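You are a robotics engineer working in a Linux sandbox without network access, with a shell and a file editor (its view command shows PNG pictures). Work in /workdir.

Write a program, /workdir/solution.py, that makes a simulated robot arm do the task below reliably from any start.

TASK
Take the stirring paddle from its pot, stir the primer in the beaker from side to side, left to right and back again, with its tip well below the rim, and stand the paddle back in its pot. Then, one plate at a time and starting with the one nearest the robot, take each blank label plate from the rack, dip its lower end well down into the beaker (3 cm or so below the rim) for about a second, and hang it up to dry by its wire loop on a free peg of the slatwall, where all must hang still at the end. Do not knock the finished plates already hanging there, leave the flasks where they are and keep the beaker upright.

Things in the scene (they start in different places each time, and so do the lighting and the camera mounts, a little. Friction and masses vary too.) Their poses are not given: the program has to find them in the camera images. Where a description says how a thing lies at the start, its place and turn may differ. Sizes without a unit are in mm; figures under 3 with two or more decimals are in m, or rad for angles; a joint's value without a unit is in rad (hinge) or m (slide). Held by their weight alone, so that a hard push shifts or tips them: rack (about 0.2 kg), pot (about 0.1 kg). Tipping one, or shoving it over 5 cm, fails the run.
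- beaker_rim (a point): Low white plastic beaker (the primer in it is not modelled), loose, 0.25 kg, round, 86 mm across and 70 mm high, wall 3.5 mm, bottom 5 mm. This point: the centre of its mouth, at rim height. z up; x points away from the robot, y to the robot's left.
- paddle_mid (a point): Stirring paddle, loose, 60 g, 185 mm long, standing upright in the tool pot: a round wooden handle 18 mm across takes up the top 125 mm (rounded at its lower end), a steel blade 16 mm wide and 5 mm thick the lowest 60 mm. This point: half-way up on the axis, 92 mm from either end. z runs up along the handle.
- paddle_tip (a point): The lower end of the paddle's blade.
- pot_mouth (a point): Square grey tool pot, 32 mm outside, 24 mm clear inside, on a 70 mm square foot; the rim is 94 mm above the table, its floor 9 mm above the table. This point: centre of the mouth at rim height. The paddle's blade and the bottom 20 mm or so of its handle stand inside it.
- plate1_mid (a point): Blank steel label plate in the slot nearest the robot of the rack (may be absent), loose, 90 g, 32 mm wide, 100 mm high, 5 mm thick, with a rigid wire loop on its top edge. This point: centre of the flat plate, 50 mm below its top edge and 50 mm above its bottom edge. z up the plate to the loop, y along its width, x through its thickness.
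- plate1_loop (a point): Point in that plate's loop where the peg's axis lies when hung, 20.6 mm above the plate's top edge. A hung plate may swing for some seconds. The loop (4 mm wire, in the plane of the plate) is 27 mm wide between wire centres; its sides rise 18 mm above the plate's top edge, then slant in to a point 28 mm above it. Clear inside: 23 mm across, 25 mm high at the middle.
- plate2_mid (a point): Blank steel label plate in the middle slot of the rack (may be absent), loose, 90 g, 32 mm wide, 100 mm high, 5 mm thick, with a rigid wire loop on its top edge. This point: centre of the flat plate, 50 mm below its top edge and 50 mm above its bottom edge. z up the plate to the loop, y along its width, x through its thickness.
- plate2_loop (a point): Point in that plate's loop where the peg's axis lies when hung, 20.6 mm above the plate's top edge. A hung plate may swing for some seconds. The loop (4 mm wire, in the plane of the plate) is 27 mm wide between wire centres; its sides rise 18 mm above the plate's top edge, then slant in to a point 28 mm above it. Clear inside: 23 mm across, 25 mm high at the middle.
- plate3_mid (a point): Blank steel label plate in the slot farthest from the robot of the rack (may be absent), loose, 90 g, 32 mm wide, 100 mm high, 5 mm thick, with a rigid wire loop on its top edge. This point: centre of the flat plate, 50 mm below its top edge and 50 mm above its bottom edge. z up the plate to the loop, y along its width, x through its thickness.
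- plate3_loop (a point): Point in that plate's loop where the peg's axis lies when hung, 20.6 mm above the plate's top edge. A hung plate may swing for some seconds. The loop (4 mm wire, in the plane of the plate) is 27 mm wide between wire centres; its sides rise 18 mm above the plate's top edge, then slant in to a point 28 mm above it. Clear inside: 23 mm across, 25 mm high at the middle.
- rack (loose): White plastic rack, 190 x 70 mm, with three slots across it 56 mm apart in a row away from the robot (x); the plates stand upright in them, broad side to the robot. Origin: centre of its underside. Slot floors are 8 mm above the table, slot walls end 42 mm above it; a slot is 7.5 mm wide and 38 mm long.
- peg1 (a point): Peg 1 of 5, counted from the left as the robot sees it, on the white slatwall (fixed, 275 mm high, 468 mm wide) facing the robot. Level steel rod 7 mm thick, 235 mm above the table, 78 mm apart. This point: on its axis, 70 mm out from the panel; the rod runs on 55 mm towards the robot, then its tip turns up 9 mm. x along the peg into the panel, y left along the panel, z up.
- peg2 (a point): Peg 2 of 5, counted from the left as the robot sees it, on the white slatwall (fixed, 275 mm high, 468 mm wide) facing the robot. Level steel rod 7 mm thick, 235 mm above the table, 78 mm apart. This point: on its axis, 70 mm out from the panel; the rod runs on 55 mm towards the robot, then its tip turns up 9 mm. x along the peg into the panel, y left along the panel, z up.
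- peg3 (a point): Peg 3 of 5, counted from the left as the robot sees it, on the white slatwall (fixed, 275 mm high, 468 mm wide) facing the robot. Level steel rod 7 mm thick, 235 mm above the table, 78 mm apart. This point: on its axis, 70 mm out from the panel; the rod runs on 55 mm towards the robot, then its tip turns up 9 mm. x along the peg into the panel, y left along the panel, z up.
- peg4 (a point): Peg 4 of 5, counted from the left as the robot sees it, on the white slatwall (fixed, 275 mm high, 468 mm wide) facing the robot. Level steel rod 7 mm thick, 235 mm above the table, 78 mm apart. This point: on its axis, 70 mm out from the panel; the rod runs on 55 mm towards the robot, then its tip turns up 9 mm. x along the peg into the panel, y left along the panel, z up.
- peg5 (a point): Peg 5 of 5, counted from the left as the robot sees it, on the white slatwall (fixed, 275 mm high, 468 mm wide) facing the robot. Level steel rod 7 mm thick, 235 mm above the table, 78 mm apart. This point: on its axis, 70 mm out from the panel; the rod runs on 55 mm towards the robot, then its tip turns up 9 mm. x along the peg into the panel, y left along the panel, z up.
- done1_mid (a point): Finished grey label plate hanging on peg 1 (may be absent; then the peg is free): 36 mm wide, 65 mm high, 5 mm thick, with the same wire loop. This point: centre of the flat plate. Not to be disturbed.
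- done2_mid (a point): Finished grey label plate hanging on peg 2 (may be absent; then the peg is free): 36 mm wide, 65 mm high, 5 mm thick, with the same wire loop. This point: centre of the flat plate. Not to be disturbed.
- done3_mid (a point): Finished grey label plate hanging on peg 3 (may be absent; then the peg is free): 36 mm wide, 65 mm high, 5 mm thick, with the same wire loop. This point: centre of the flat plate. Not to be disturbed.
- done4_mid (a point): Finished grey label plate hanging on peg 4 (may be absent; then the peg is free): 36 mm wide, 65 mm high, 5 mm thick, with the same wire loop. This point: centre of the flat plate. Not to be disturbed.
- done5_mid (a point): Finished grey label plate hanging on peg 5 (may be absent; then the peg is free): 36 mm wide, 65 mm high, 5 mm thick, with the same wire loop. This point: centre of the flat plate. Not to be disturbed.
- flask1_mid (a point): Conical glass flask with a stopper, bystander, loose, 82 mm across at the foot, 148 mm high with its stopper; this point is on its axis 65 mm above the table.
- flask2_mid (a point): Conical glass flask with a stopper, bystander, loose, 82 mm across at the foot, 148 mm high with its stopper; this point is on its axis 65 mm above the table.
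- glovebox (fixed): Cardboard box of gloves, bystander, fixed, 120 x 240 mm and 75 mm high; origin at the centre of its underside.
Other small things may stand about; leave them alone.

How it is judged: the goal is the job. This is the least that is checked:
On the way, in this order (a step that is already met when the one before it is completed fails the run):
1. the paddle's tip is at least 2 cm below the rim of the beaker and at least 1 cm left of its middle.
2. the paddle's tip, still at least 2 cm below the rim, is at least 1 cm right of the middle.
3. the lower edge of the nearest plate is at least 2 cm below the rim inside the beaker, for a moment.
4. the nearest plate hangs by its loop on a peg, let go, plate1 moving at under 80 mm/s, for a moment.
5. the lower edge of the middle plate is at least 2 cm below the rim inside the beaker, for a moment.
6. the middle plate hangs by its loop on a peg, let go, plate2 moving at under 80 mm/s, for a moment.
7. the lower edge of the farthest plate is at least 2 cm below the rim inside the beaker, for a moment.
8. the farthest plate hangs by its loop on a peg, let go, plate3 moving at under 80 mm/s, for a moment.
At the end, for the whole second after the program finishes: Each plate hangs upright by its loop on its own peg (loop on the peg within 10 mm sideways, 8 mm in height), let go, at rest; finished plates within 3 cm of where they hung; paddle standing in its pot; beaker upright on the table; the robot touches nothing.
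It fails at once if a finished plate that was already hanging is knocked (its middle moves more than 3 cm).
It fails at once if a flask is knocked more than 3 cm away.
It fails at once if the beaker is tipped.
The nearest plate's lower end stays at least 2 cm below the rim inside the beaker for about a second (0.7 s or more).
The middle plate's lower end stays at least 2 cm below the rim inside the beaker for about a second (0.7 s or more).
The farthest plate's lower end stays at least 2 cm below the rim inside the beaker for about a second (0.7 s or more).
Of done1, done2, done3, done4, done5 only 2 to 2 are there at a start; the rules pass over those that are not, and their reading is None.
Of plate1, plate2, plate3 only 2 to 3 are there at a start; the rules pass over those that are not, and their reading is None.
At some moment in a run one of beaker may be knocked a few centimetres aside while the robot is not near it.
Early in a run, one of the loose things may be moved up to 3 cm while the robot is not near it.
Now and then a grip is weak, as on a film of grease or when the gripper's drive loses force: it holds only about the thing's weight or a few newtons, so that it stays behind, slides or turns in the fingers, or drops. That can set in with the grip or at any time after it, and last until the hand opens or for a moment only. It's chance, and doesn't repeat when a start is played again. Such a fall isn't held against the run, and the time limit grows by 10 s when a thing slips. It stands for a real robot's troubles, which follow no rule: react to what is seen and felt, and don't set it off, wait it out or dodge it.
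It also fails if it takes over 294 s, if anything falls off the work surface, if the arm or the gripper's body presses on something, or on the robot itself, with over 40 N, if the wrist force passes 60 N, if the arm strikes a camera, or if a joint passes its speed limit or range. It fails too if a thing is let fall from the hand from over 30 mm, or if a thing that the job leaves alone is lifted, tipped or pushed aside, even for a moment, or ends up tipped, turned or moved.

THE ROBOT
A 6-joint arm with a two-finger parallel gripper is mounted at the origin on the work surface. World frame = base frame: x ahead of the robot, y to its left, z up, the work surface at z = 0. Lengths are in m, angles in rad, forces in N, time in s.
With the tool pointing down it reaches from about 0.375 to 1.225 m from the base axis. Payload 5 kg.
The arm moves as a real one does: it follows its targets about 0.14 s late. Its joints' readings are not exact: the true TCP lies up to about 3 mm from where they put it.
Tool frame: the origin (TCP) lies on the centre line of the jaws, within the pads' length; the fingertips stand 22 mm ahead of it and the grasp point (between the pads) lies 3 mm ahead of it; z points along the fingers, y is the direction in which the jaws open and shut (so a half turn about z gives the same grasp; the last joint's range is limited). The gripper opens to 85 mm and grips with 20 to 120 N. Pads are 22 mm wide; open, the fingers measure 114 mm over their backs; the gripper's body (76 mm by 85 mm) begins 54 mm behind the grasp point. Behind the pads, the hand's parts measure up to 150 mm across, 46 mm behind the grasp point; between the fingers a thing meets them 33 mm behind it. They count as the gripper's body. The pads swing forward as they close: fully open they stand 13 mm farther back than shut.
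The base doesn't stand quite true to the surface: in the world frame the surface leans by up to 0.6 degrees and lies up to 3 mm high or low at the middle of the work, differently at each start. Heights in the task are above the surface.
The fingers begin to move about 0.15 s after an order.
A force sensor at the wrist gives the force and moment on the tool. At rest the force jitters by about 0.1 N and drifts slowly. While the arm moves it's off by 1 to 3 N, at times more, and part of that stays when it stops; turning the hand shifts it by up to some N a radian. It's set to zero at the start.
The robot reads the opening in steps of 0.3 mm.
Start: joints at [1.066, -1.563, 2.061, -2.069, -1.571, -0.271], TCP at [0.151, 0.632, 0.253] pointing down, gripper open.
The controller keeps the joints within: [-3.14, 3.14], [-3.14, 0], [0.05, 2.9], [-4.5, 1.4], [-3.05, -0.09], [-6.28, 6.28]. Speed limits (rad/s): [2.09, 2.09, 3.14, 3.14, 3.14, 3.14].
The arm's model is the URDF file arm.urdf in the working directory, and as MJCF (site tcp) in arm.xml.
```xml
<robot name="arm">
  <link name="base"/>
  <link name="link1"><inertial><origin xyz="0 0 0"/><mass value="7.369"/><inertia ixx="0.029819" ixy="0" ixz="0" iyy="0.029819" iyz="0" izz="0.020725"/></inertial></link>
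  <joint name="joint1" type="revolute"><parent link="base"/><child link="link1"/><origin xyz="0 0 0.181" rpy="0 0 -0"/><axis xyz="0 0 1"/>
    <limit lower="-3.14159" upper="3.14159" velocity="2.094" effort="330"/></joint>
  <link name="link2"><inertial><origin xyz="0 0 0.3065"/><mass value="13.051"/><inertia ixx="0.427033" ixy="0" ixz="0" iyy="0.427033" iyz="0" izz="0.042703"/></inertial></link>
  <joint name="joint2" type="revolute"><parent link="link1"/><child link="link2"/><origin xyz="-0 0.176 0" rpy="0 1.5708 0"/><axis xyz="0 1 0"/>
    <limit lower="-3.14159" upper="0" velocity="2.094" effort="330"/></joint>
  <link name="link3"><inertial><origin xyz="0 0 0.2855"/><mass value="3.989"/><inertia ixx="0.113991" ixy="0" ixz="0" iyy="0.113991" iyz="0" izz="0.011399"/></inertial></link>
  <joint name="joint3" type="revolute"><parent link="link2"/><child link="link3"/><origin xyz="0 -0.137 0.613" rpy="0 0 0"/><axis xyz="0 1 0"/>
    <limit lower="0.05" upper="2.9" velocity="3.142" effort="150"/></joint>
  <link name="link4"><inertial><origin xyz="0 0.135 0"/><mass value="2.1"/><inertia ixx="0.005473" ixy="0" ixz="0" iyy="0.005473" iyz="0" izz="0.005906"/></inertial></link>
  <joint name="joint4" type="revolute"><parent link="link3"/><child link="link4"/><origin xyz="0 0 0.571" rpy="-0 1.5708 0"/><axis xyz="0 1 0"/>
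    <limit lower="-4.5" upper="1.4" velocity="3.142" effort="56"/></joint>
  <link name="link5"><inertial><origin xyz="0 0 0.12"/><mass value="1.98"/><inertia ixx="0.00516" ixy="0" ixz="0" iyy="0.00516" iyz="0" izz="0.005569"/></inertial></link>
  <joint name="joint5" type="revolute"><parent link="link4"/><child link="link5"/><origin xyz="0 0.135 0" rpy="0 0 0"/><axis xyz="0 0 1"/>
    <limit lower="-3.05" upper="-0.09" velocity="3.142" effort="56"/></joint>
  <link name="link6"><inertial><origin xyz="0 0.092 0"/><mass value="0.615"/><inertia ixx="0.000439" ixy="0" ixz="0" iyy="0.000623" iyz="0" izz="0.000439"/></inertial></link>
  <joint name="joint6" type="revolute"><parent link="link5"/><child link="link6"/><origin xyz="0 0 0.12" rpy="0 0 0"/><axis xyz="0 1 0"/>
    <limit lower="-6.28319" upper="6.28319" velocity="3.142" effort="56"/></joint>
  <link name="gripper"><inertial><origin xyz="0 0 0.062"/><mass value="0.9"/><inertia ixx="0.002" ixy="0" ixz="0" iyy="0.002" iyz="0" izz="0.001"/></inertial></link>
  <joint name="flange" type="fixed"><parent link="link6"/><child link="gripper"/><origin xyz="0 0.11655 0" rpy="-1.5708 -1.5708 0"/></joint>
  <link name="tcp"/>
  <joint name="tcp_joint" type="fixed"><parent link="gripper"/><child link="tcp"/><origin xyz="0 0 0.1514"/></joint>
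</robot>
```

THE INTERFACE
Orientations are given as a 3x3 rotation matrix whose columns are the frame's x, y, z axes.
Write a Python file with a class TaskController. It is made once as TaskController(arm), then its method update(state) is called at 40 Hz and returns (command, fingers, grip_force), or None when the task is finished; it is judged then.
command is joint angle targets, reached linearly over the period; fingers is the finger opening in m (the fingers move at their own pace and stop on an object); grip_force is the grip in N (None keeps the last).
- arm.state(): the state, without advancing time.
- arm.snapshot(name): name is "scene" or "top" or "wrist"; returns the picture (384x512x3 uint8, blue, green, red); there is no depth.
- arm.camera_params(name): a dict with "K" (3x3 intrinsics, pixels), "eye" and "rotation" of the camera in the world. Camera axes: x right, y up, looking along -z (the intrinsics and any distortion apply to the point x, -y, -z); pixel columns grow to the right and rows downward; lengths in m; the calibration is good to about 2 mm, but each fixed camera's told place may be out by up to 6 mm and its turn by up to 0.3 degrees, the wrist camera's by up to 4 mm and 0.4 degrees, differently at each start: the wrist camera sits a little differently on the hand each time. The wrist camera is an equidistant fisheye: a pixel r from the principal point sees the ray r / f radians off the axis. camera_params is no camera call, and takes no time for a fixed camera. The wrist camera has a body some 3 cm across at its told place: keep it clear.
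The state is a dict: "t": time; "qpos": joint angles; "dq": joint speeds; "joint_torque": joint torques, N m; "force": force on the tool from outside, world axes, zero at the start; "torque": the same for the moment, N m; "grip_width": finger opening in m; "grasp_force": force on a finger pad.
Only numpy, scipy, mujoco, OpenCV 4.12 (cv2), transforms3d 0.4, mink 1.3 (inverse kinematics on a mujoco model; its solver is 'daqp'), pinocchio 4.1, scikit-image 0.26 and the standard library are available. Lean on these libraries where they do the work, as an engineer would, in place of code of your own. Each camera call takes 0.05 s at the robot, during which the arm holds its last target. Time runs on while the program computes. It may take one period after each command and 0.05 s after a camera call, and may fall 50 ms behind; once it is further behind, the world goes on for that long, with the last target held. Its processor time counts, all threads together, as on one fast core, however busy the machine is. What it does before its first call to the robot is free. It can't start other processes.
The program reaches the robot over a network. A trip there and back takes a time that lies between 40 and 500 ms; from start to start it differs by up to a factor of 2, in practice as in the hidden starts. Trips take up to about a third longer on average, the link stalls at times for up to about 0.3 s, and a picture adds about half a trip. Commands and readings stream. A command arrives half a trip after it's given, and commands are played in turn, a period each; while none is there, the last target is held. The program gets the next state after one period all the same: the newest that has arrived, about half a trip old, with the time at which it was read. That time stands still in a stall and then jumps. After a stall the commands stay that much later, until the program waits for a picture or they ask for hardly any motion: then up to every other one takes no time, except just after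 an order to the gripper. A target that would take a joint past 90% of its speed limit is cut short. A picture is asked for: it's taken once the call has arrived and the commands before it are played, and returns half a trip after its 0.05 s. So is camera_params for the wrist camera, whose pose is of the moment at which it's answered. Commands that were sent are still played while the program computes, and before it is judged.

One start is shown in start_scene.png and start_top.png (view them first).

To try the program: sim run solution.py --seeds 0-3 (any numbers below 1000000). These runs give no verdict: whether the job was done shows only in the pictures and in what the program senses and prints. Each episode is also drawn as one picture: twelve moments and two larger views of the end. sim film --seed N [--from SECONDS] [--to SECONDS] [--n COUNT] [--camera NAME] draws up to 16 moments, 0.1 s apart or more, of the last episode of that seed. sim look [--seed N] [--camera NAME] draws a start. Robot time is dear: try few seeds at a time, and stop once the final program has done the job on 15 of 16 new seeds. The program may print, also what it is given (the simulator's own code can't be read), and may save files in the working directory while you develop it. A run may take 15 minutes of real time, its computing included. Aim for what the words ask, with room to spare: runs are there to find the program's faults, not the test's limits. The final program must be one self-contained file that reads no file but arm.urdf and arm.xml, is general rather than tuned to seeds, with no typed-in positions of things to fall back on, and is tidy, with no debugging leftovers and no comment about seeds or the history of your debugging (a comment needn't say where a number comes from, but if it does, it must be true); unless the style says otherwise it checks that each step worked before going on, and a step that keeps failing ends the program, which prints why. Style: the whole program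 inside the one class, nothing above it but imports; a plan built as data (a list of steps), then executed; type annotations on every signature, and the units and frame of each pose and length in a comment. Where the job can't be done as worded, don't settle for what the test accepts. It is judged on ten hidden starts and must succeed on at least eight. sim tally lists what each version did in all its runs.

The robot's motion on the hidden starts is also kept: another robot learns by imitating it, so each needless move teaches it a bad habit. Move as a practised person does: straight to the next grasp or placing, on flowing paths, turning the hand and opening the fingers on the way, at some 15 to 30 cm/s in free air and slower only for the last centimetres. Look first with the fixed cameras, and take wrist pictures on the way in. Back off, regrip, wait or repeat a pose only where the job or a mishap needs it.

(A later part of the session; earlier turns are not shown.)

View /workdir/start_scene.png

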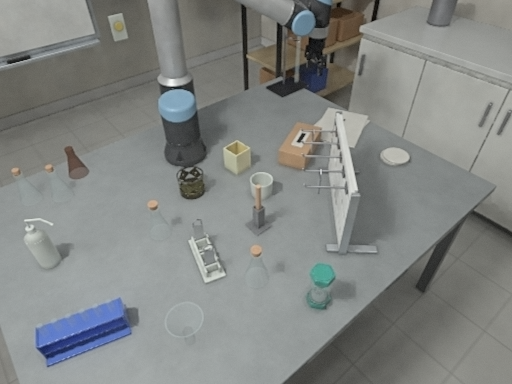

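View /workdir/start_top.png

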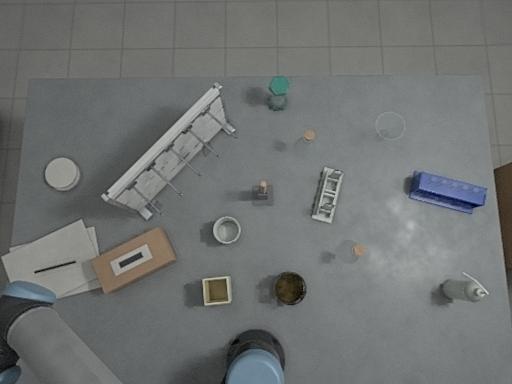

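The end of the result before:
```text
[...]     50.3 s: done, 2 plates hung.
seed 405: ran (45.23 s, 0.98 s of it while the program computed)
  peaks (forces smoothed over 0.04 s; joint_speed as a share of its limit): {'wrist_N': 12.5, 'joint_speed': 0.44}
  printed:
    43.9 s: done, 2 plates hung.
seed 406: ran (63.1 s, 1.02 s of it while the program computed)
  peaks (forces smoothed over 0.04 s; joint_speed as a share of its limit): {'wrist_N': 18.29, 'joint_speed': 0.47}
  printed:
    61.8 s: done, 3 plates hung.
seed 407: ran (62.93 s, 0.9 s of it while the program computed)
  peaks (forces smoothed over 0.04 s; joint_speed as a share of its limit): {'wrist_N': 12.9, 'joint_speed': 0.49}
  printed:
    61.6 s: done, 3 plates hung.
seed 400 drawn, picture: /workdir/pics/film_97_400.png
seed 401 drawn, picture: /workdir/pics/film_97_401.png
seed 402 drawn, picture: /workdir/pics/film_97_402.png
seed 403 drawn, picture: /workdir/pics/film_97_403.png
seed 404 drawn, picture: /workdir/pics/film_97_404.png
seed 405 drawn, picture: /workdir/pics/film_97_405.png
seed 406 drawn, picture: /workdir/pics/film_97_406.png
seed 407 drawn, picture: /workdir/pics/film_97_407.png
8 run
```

```bash
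cd /workdir; cat > dev/ends.py <<'E'
import sys,cv2,numpy as np
ims=[]
for p in sys.argv[1:]:
    a=cv2.imread(p);first=cv2.resize(a[60:210,70:250],(540,450),interpolation=cv2.INTER_CUBIC);last=cv2.resize(a[510:660,970:1150],(540,450),interpolation=cv2.INTER_CUBIC)
    im=np.hstack([first,last,a[675:1125]]);cv2.putText(im,p[-7:-4],(10,30),0,1,(0,255,255),2);ims.append(im)
for k in range(0,len(ims),4): cv2.imwrite('pics/e%d.png'%(k//4),np.vstack(ims[k:k+4]))
E
python dev/ends.py pics/film_97_40?.png
```

View /workdir/pics/e0.png

View /workdir/pics/e1.png

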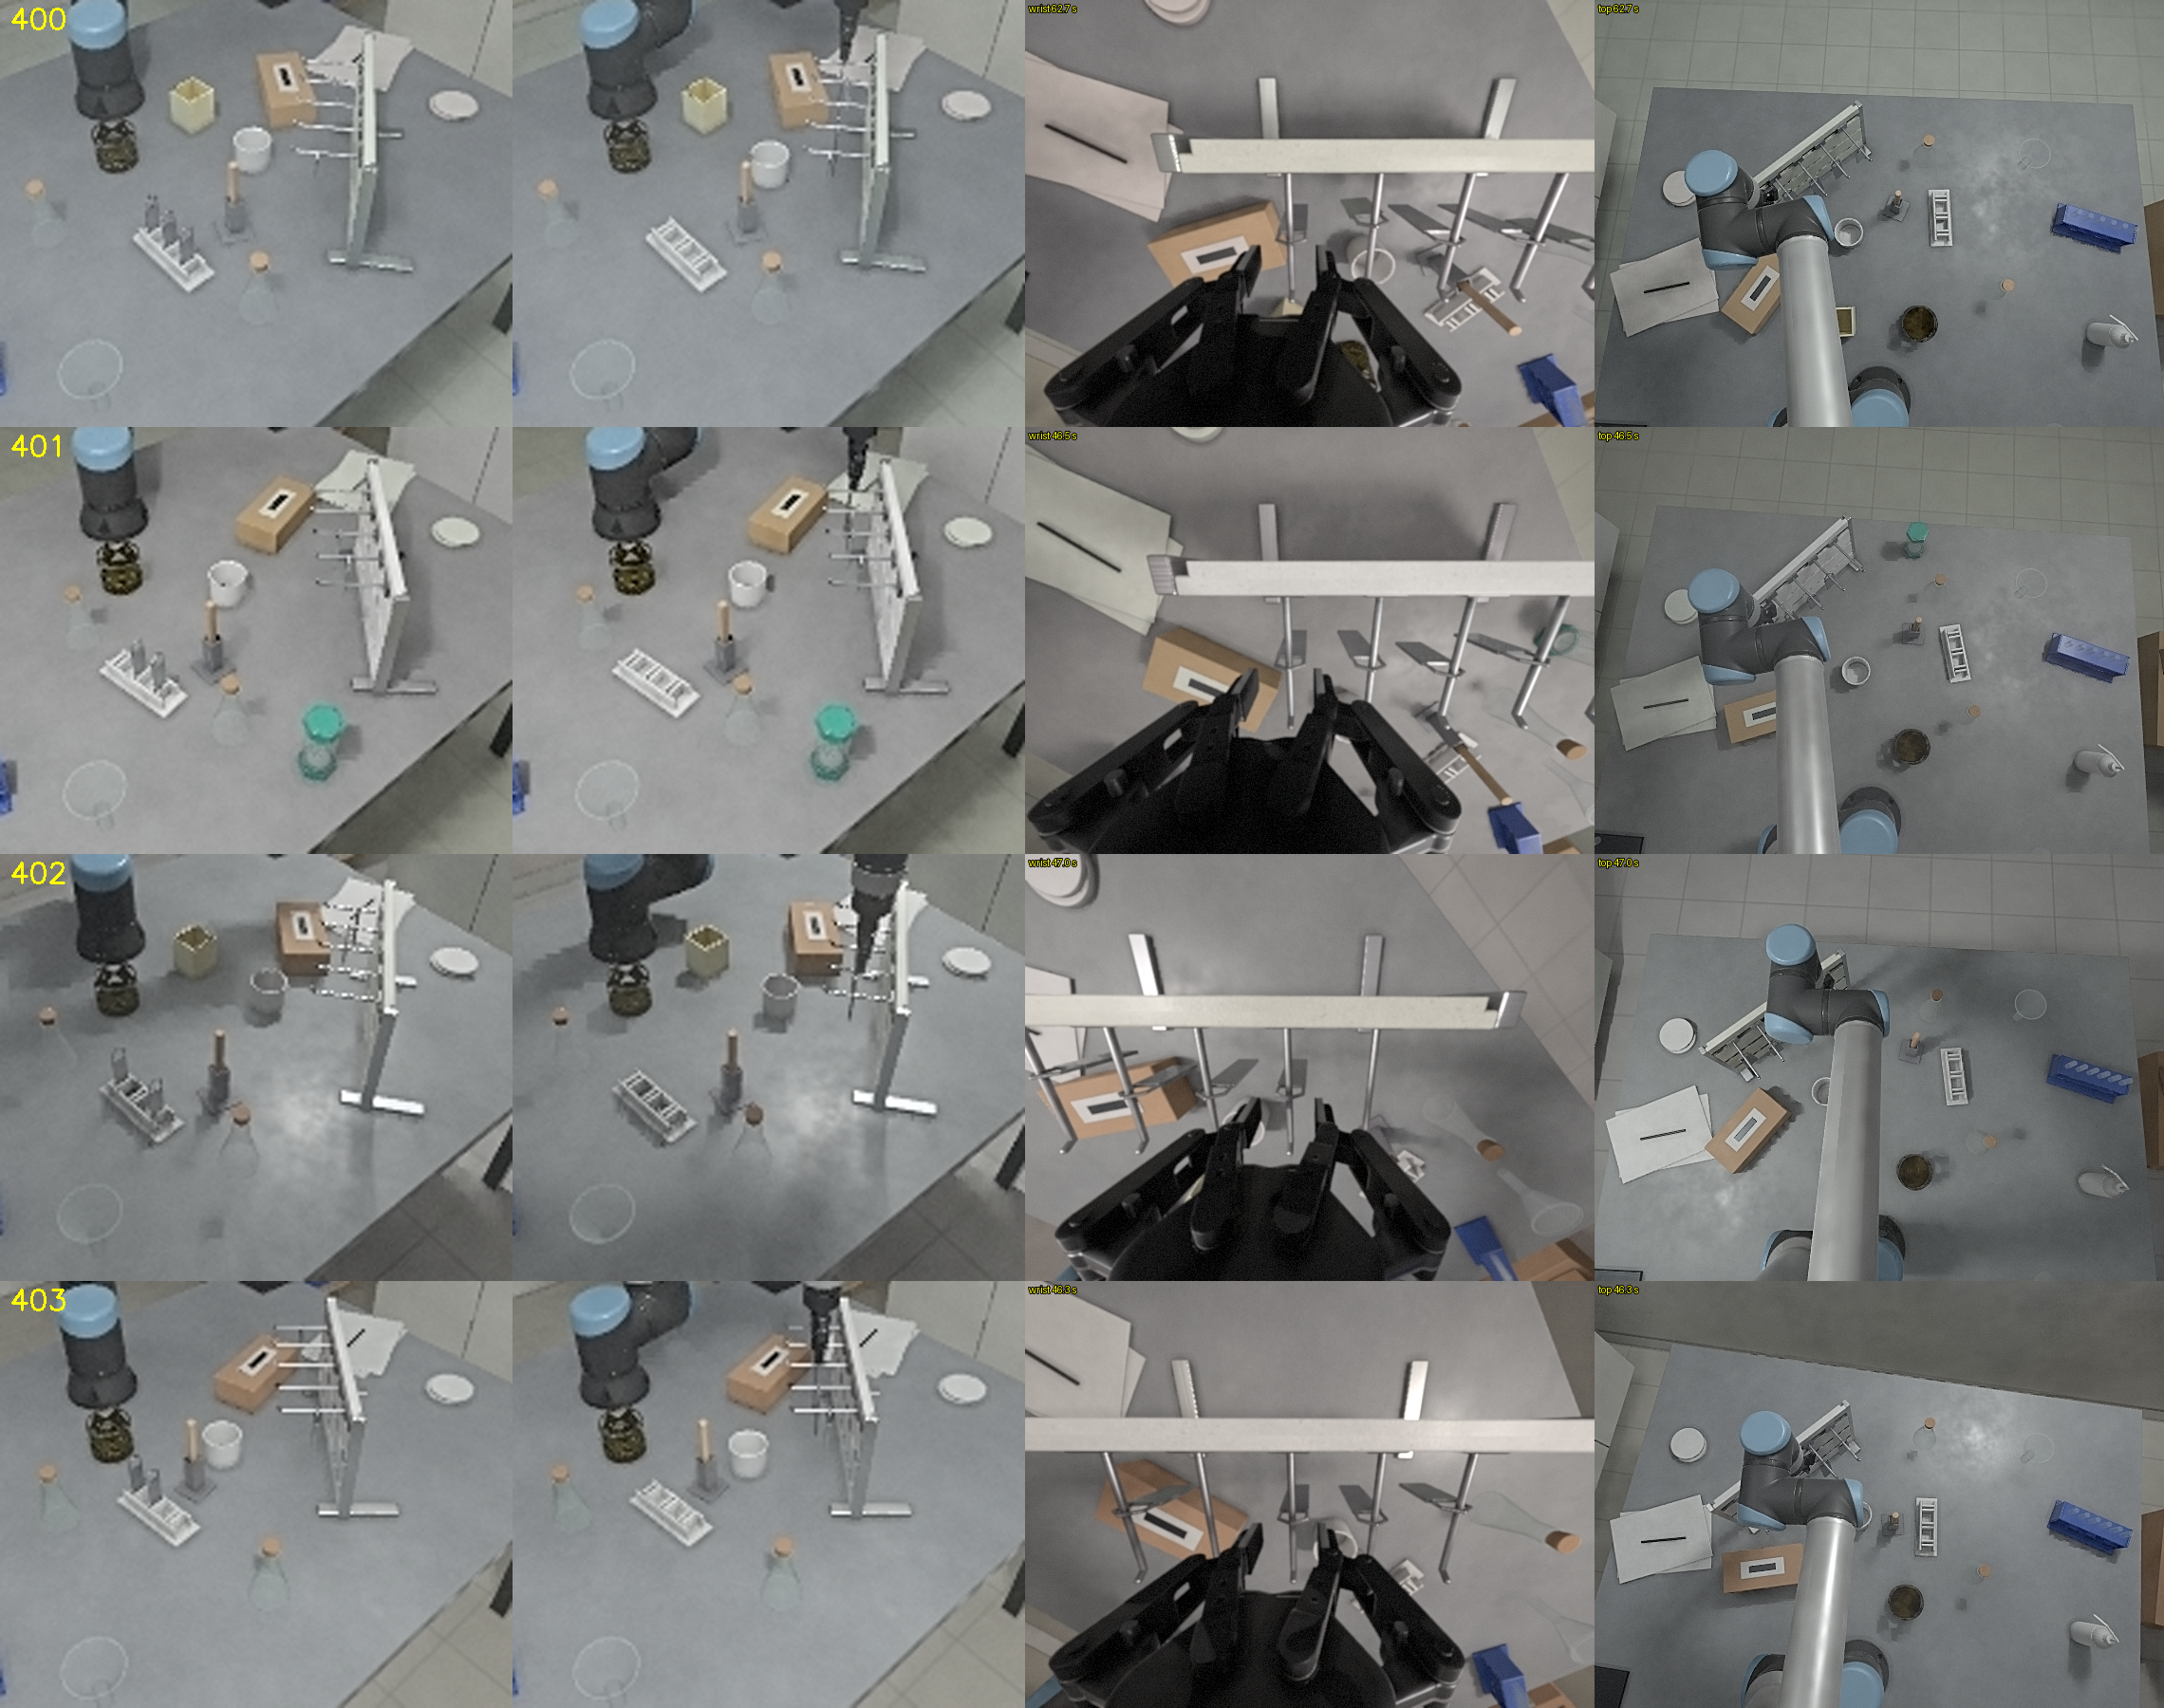

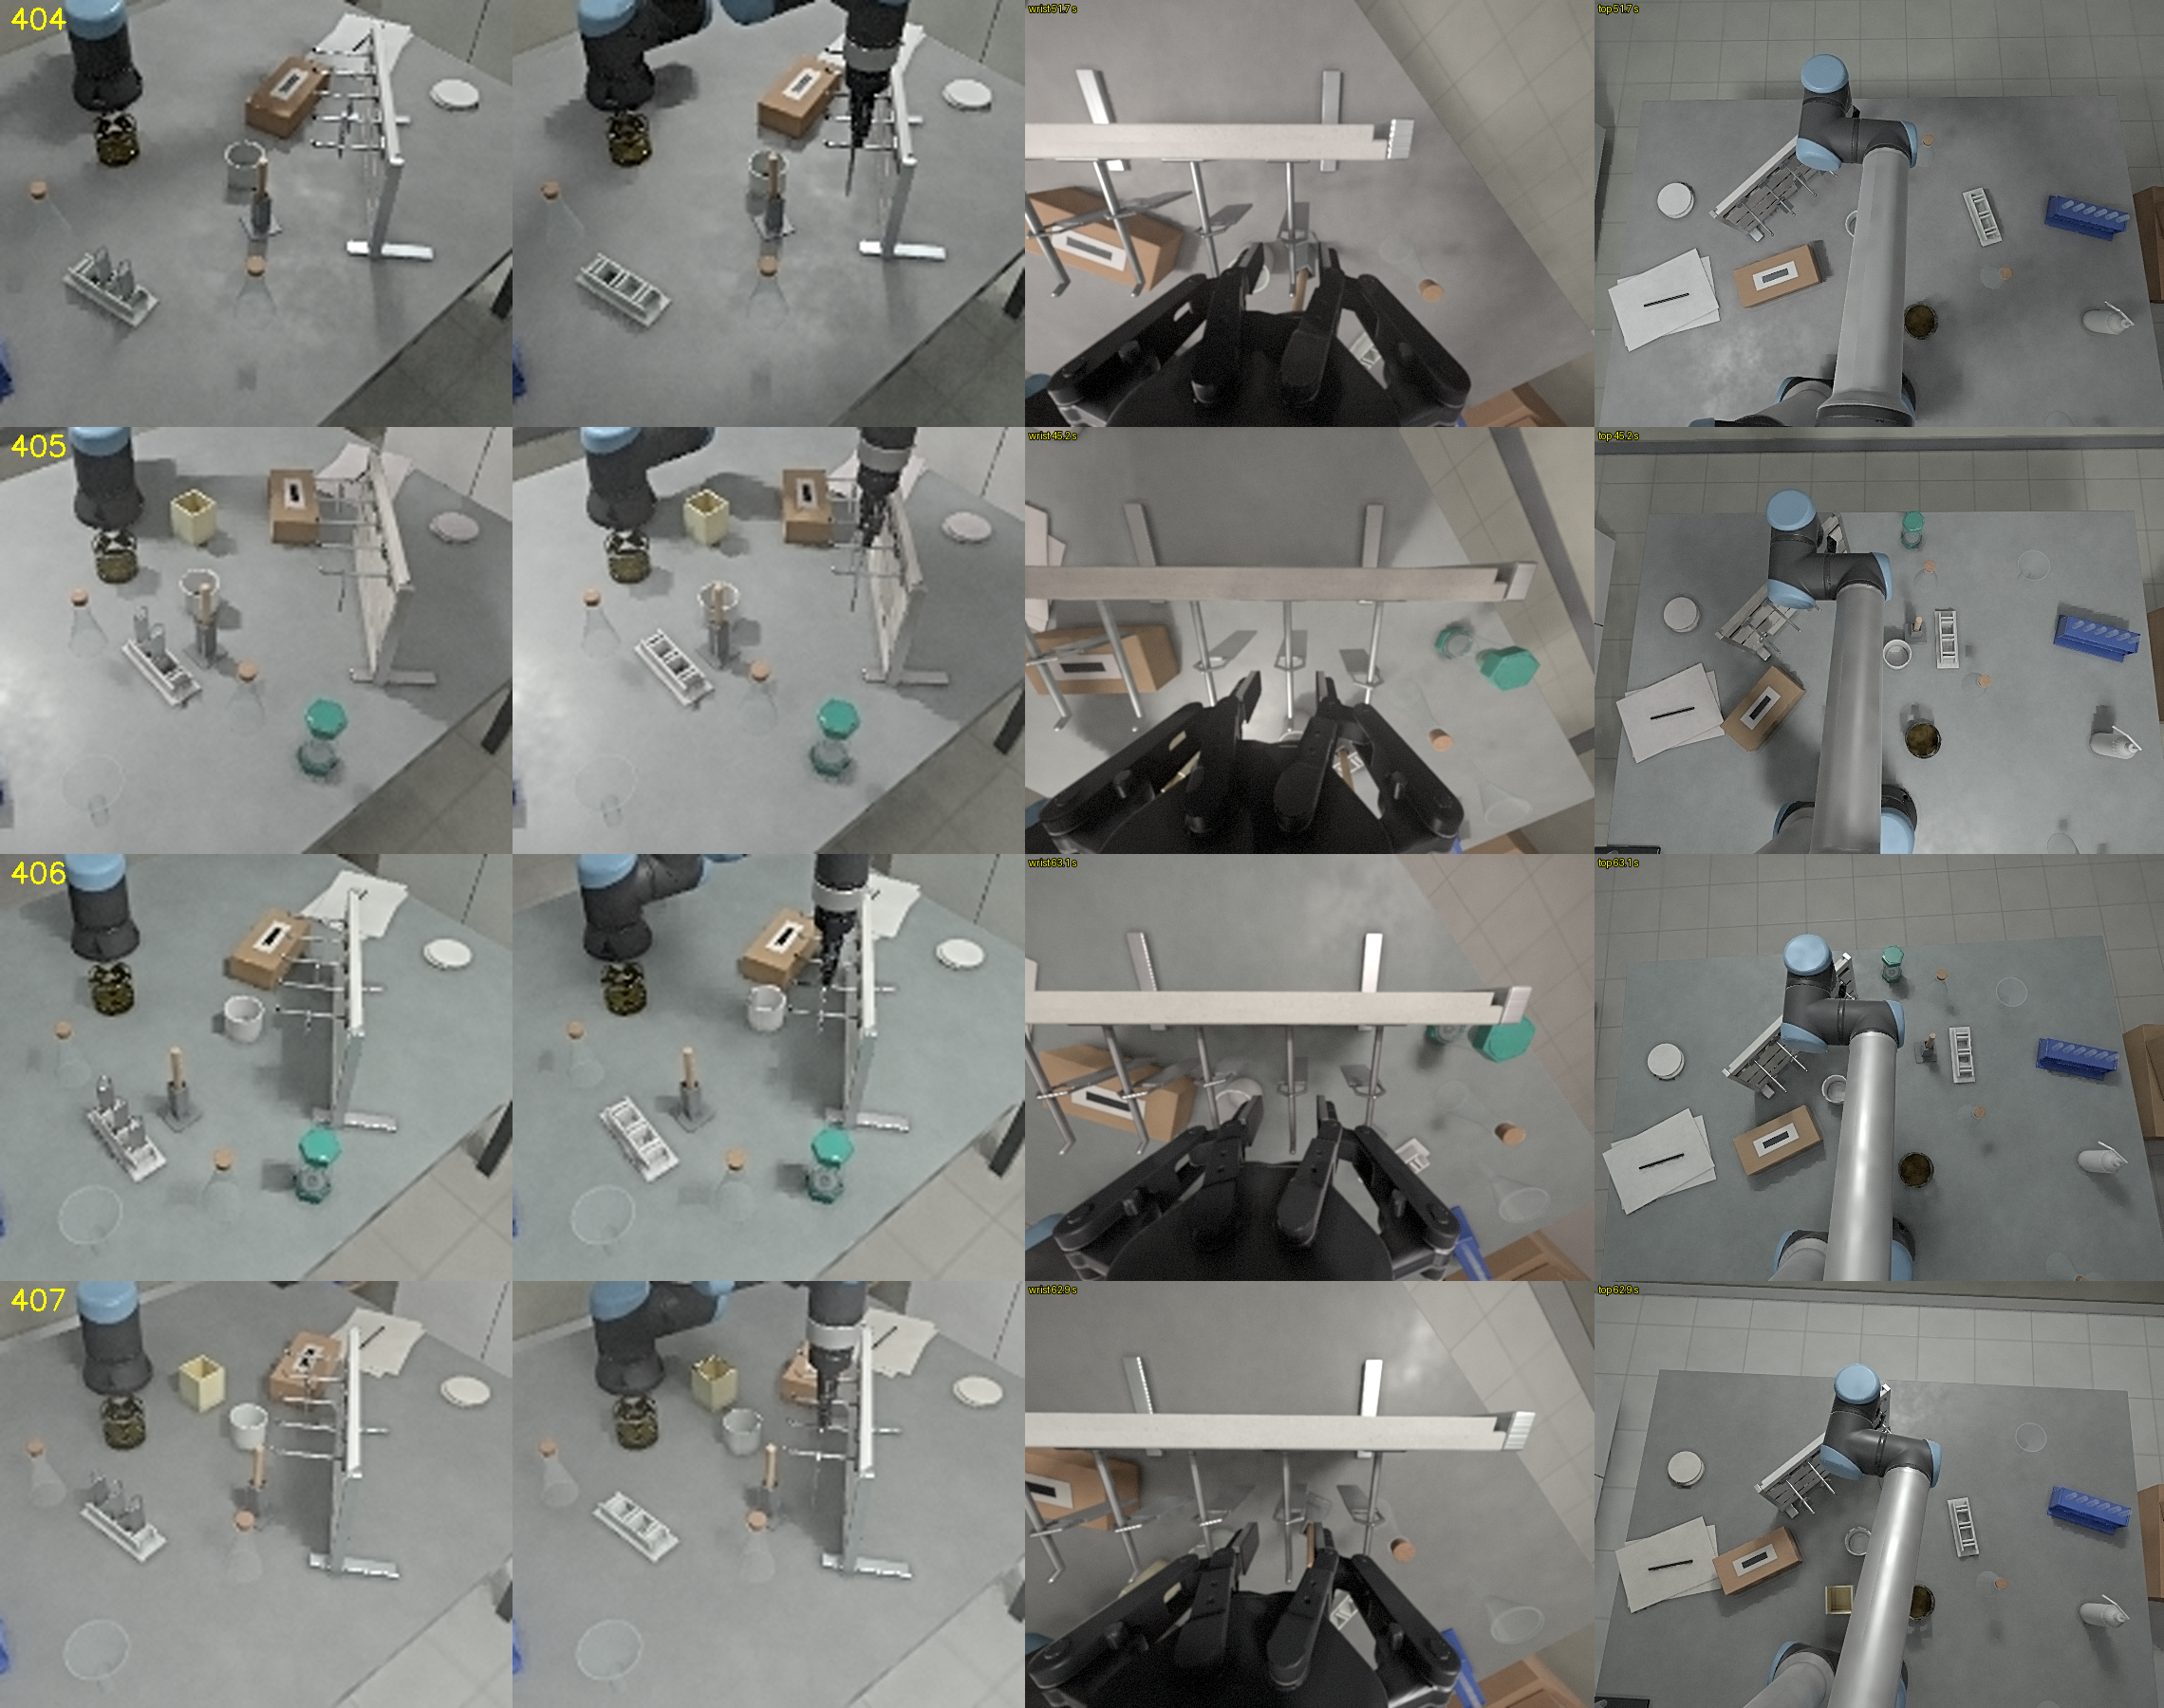

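```bash
cd /workdir; md5sum solution.py; sim run solution.py --seeds 408-415; sim tally | tail -4; python dev/ends.py $(for s in 408 409 410 411 412 413 414 415; do ls -t pics/film_*_$s.png | head -1; done); sim film --seed 403 --from 8 --to 29 --n 16 --camera wrist
```

View /workdir/pics/e0.png

View /workdir/pics/e1.png

```text
31a213ff0f4311235e58ebd5e98389da  solution.py
seed 408: ran (60.98 s, 0.81 s of it while the program computed)
  peaks (forces smoothed over 0.04 s; joint_speed as a share of its limit): {'wrist_N': 12.41, 'joint_speed': 0.48}
  printed:
    59.7 s: done, 3 plates hung.
seed 409: ran (61.43 s, 0.76 s of it while the program computed)
  peaks (forces smoothed over 0.04 s; joint_speed as a share of its limit): {'wrist_N': 13.1, 'joint_speed': 0.47}
  printed:
    60.1 s: done, 3 plates hung.
seed 410: ran (58.32 s, 0.91 s of it while the program computed)
  peaks (forces smoothed over 0.04 s; joint_speed as a share of its limit): {'wrist_N': 13.1, 'joint_speed': 0.51}
  printed:
    57.0 s: done, 3 plates hung.
seed 411: ran (63.37 s, 1.31 s of it while the program computed)
  peaks (forces smoothed over 0.04 s; joint_speed as a share of its limit): {'wrist_N': 19.56, 'joint_speed': 0.45}
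  printed:
    62.0 s: done, 3 plates hung.
seed 412: ran (61.02 s, 0.97 s of it while the program computed)
  peaks (forces smoothed over 0.04 s; joint_speed as a share of its limit): {'wrist_N': 11.09, 'joint_speed': 0.44}
  printed:
    59.7 s: done, 3 plates hung.
seed 413: ran (43.91 s, 0.77 s of it while the program computed)
  peaks (forces smoothed over 0.04 s; joint_speed as a share of its limit): {'wrist_N': 10.18, 'joint_speed': 0.46}
  printed:
    42.6 s: done, 2 plates hung.
seed 414: ran (45.93 s, 0.94 s of it while the program computed)
  peaks (forces smoothed over 0.04 s; joint_speed as a share of its limit): {'wrist_N': 11.85, 'joint_speed': 0.45}
  printed:
    44.6 s: done, 2 plates hung.
seed 415: ran (63.28 s, 1.19 s of it while the program computed)
  peaks (forces smoothed over 0.04 s; joint_speed as a share of its limit): {'wrist_N': 13.02, 'joint_speed': 0.41}
  printed:
    62.0 s: done, 3 plates hung.
seed 408 drawn, picture: /workdir/pics/film_105_408.png
seed 409 drawn, picture: /workdir/pics/film_105_409.png
seed 410 drawn, picture: /workdir/pics/film_105_410.png
seed 411 drawn, picture: /workdir/pics/film_105_411.png
seed 412 drawn, picture: /workdir/pics/film_105_412.png
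seed 413 drawn, picture: /workdir/pics/film_105_413.png
seed 414 drawn, picture: /workdir/pics/film_105_414.png
seed 415 drawn, picture: /workdir/pics/film_105_415.png
8 run
version 15, solution.py: 8 runs, on seeds 300-307; peak wrist force 15 N, highest fall 5 mm, largest shift of a thing to be left alone 1 mm
version 16, /workdir/dev/logged.py: 1 runs, on seeds 16; peak wrist force 13 N, highest fall 77 mm, largest shift of a thing to be left alone 0 mm
version 17, /workdir/dev/logged.py: 2 runs, on seeds 300,302; peak wrist force 11 N, highest fall 0 mm, largest shift of a thing to be left alone 0 mm
version 18, solution.py as it stands: 16 runs, on seeds 400-415; peak wrist force 25 N, highest fall 2 mm, largest shift of a thing to be left alone 0 mm
picture: /workdir/pics/part_2_403.png
```

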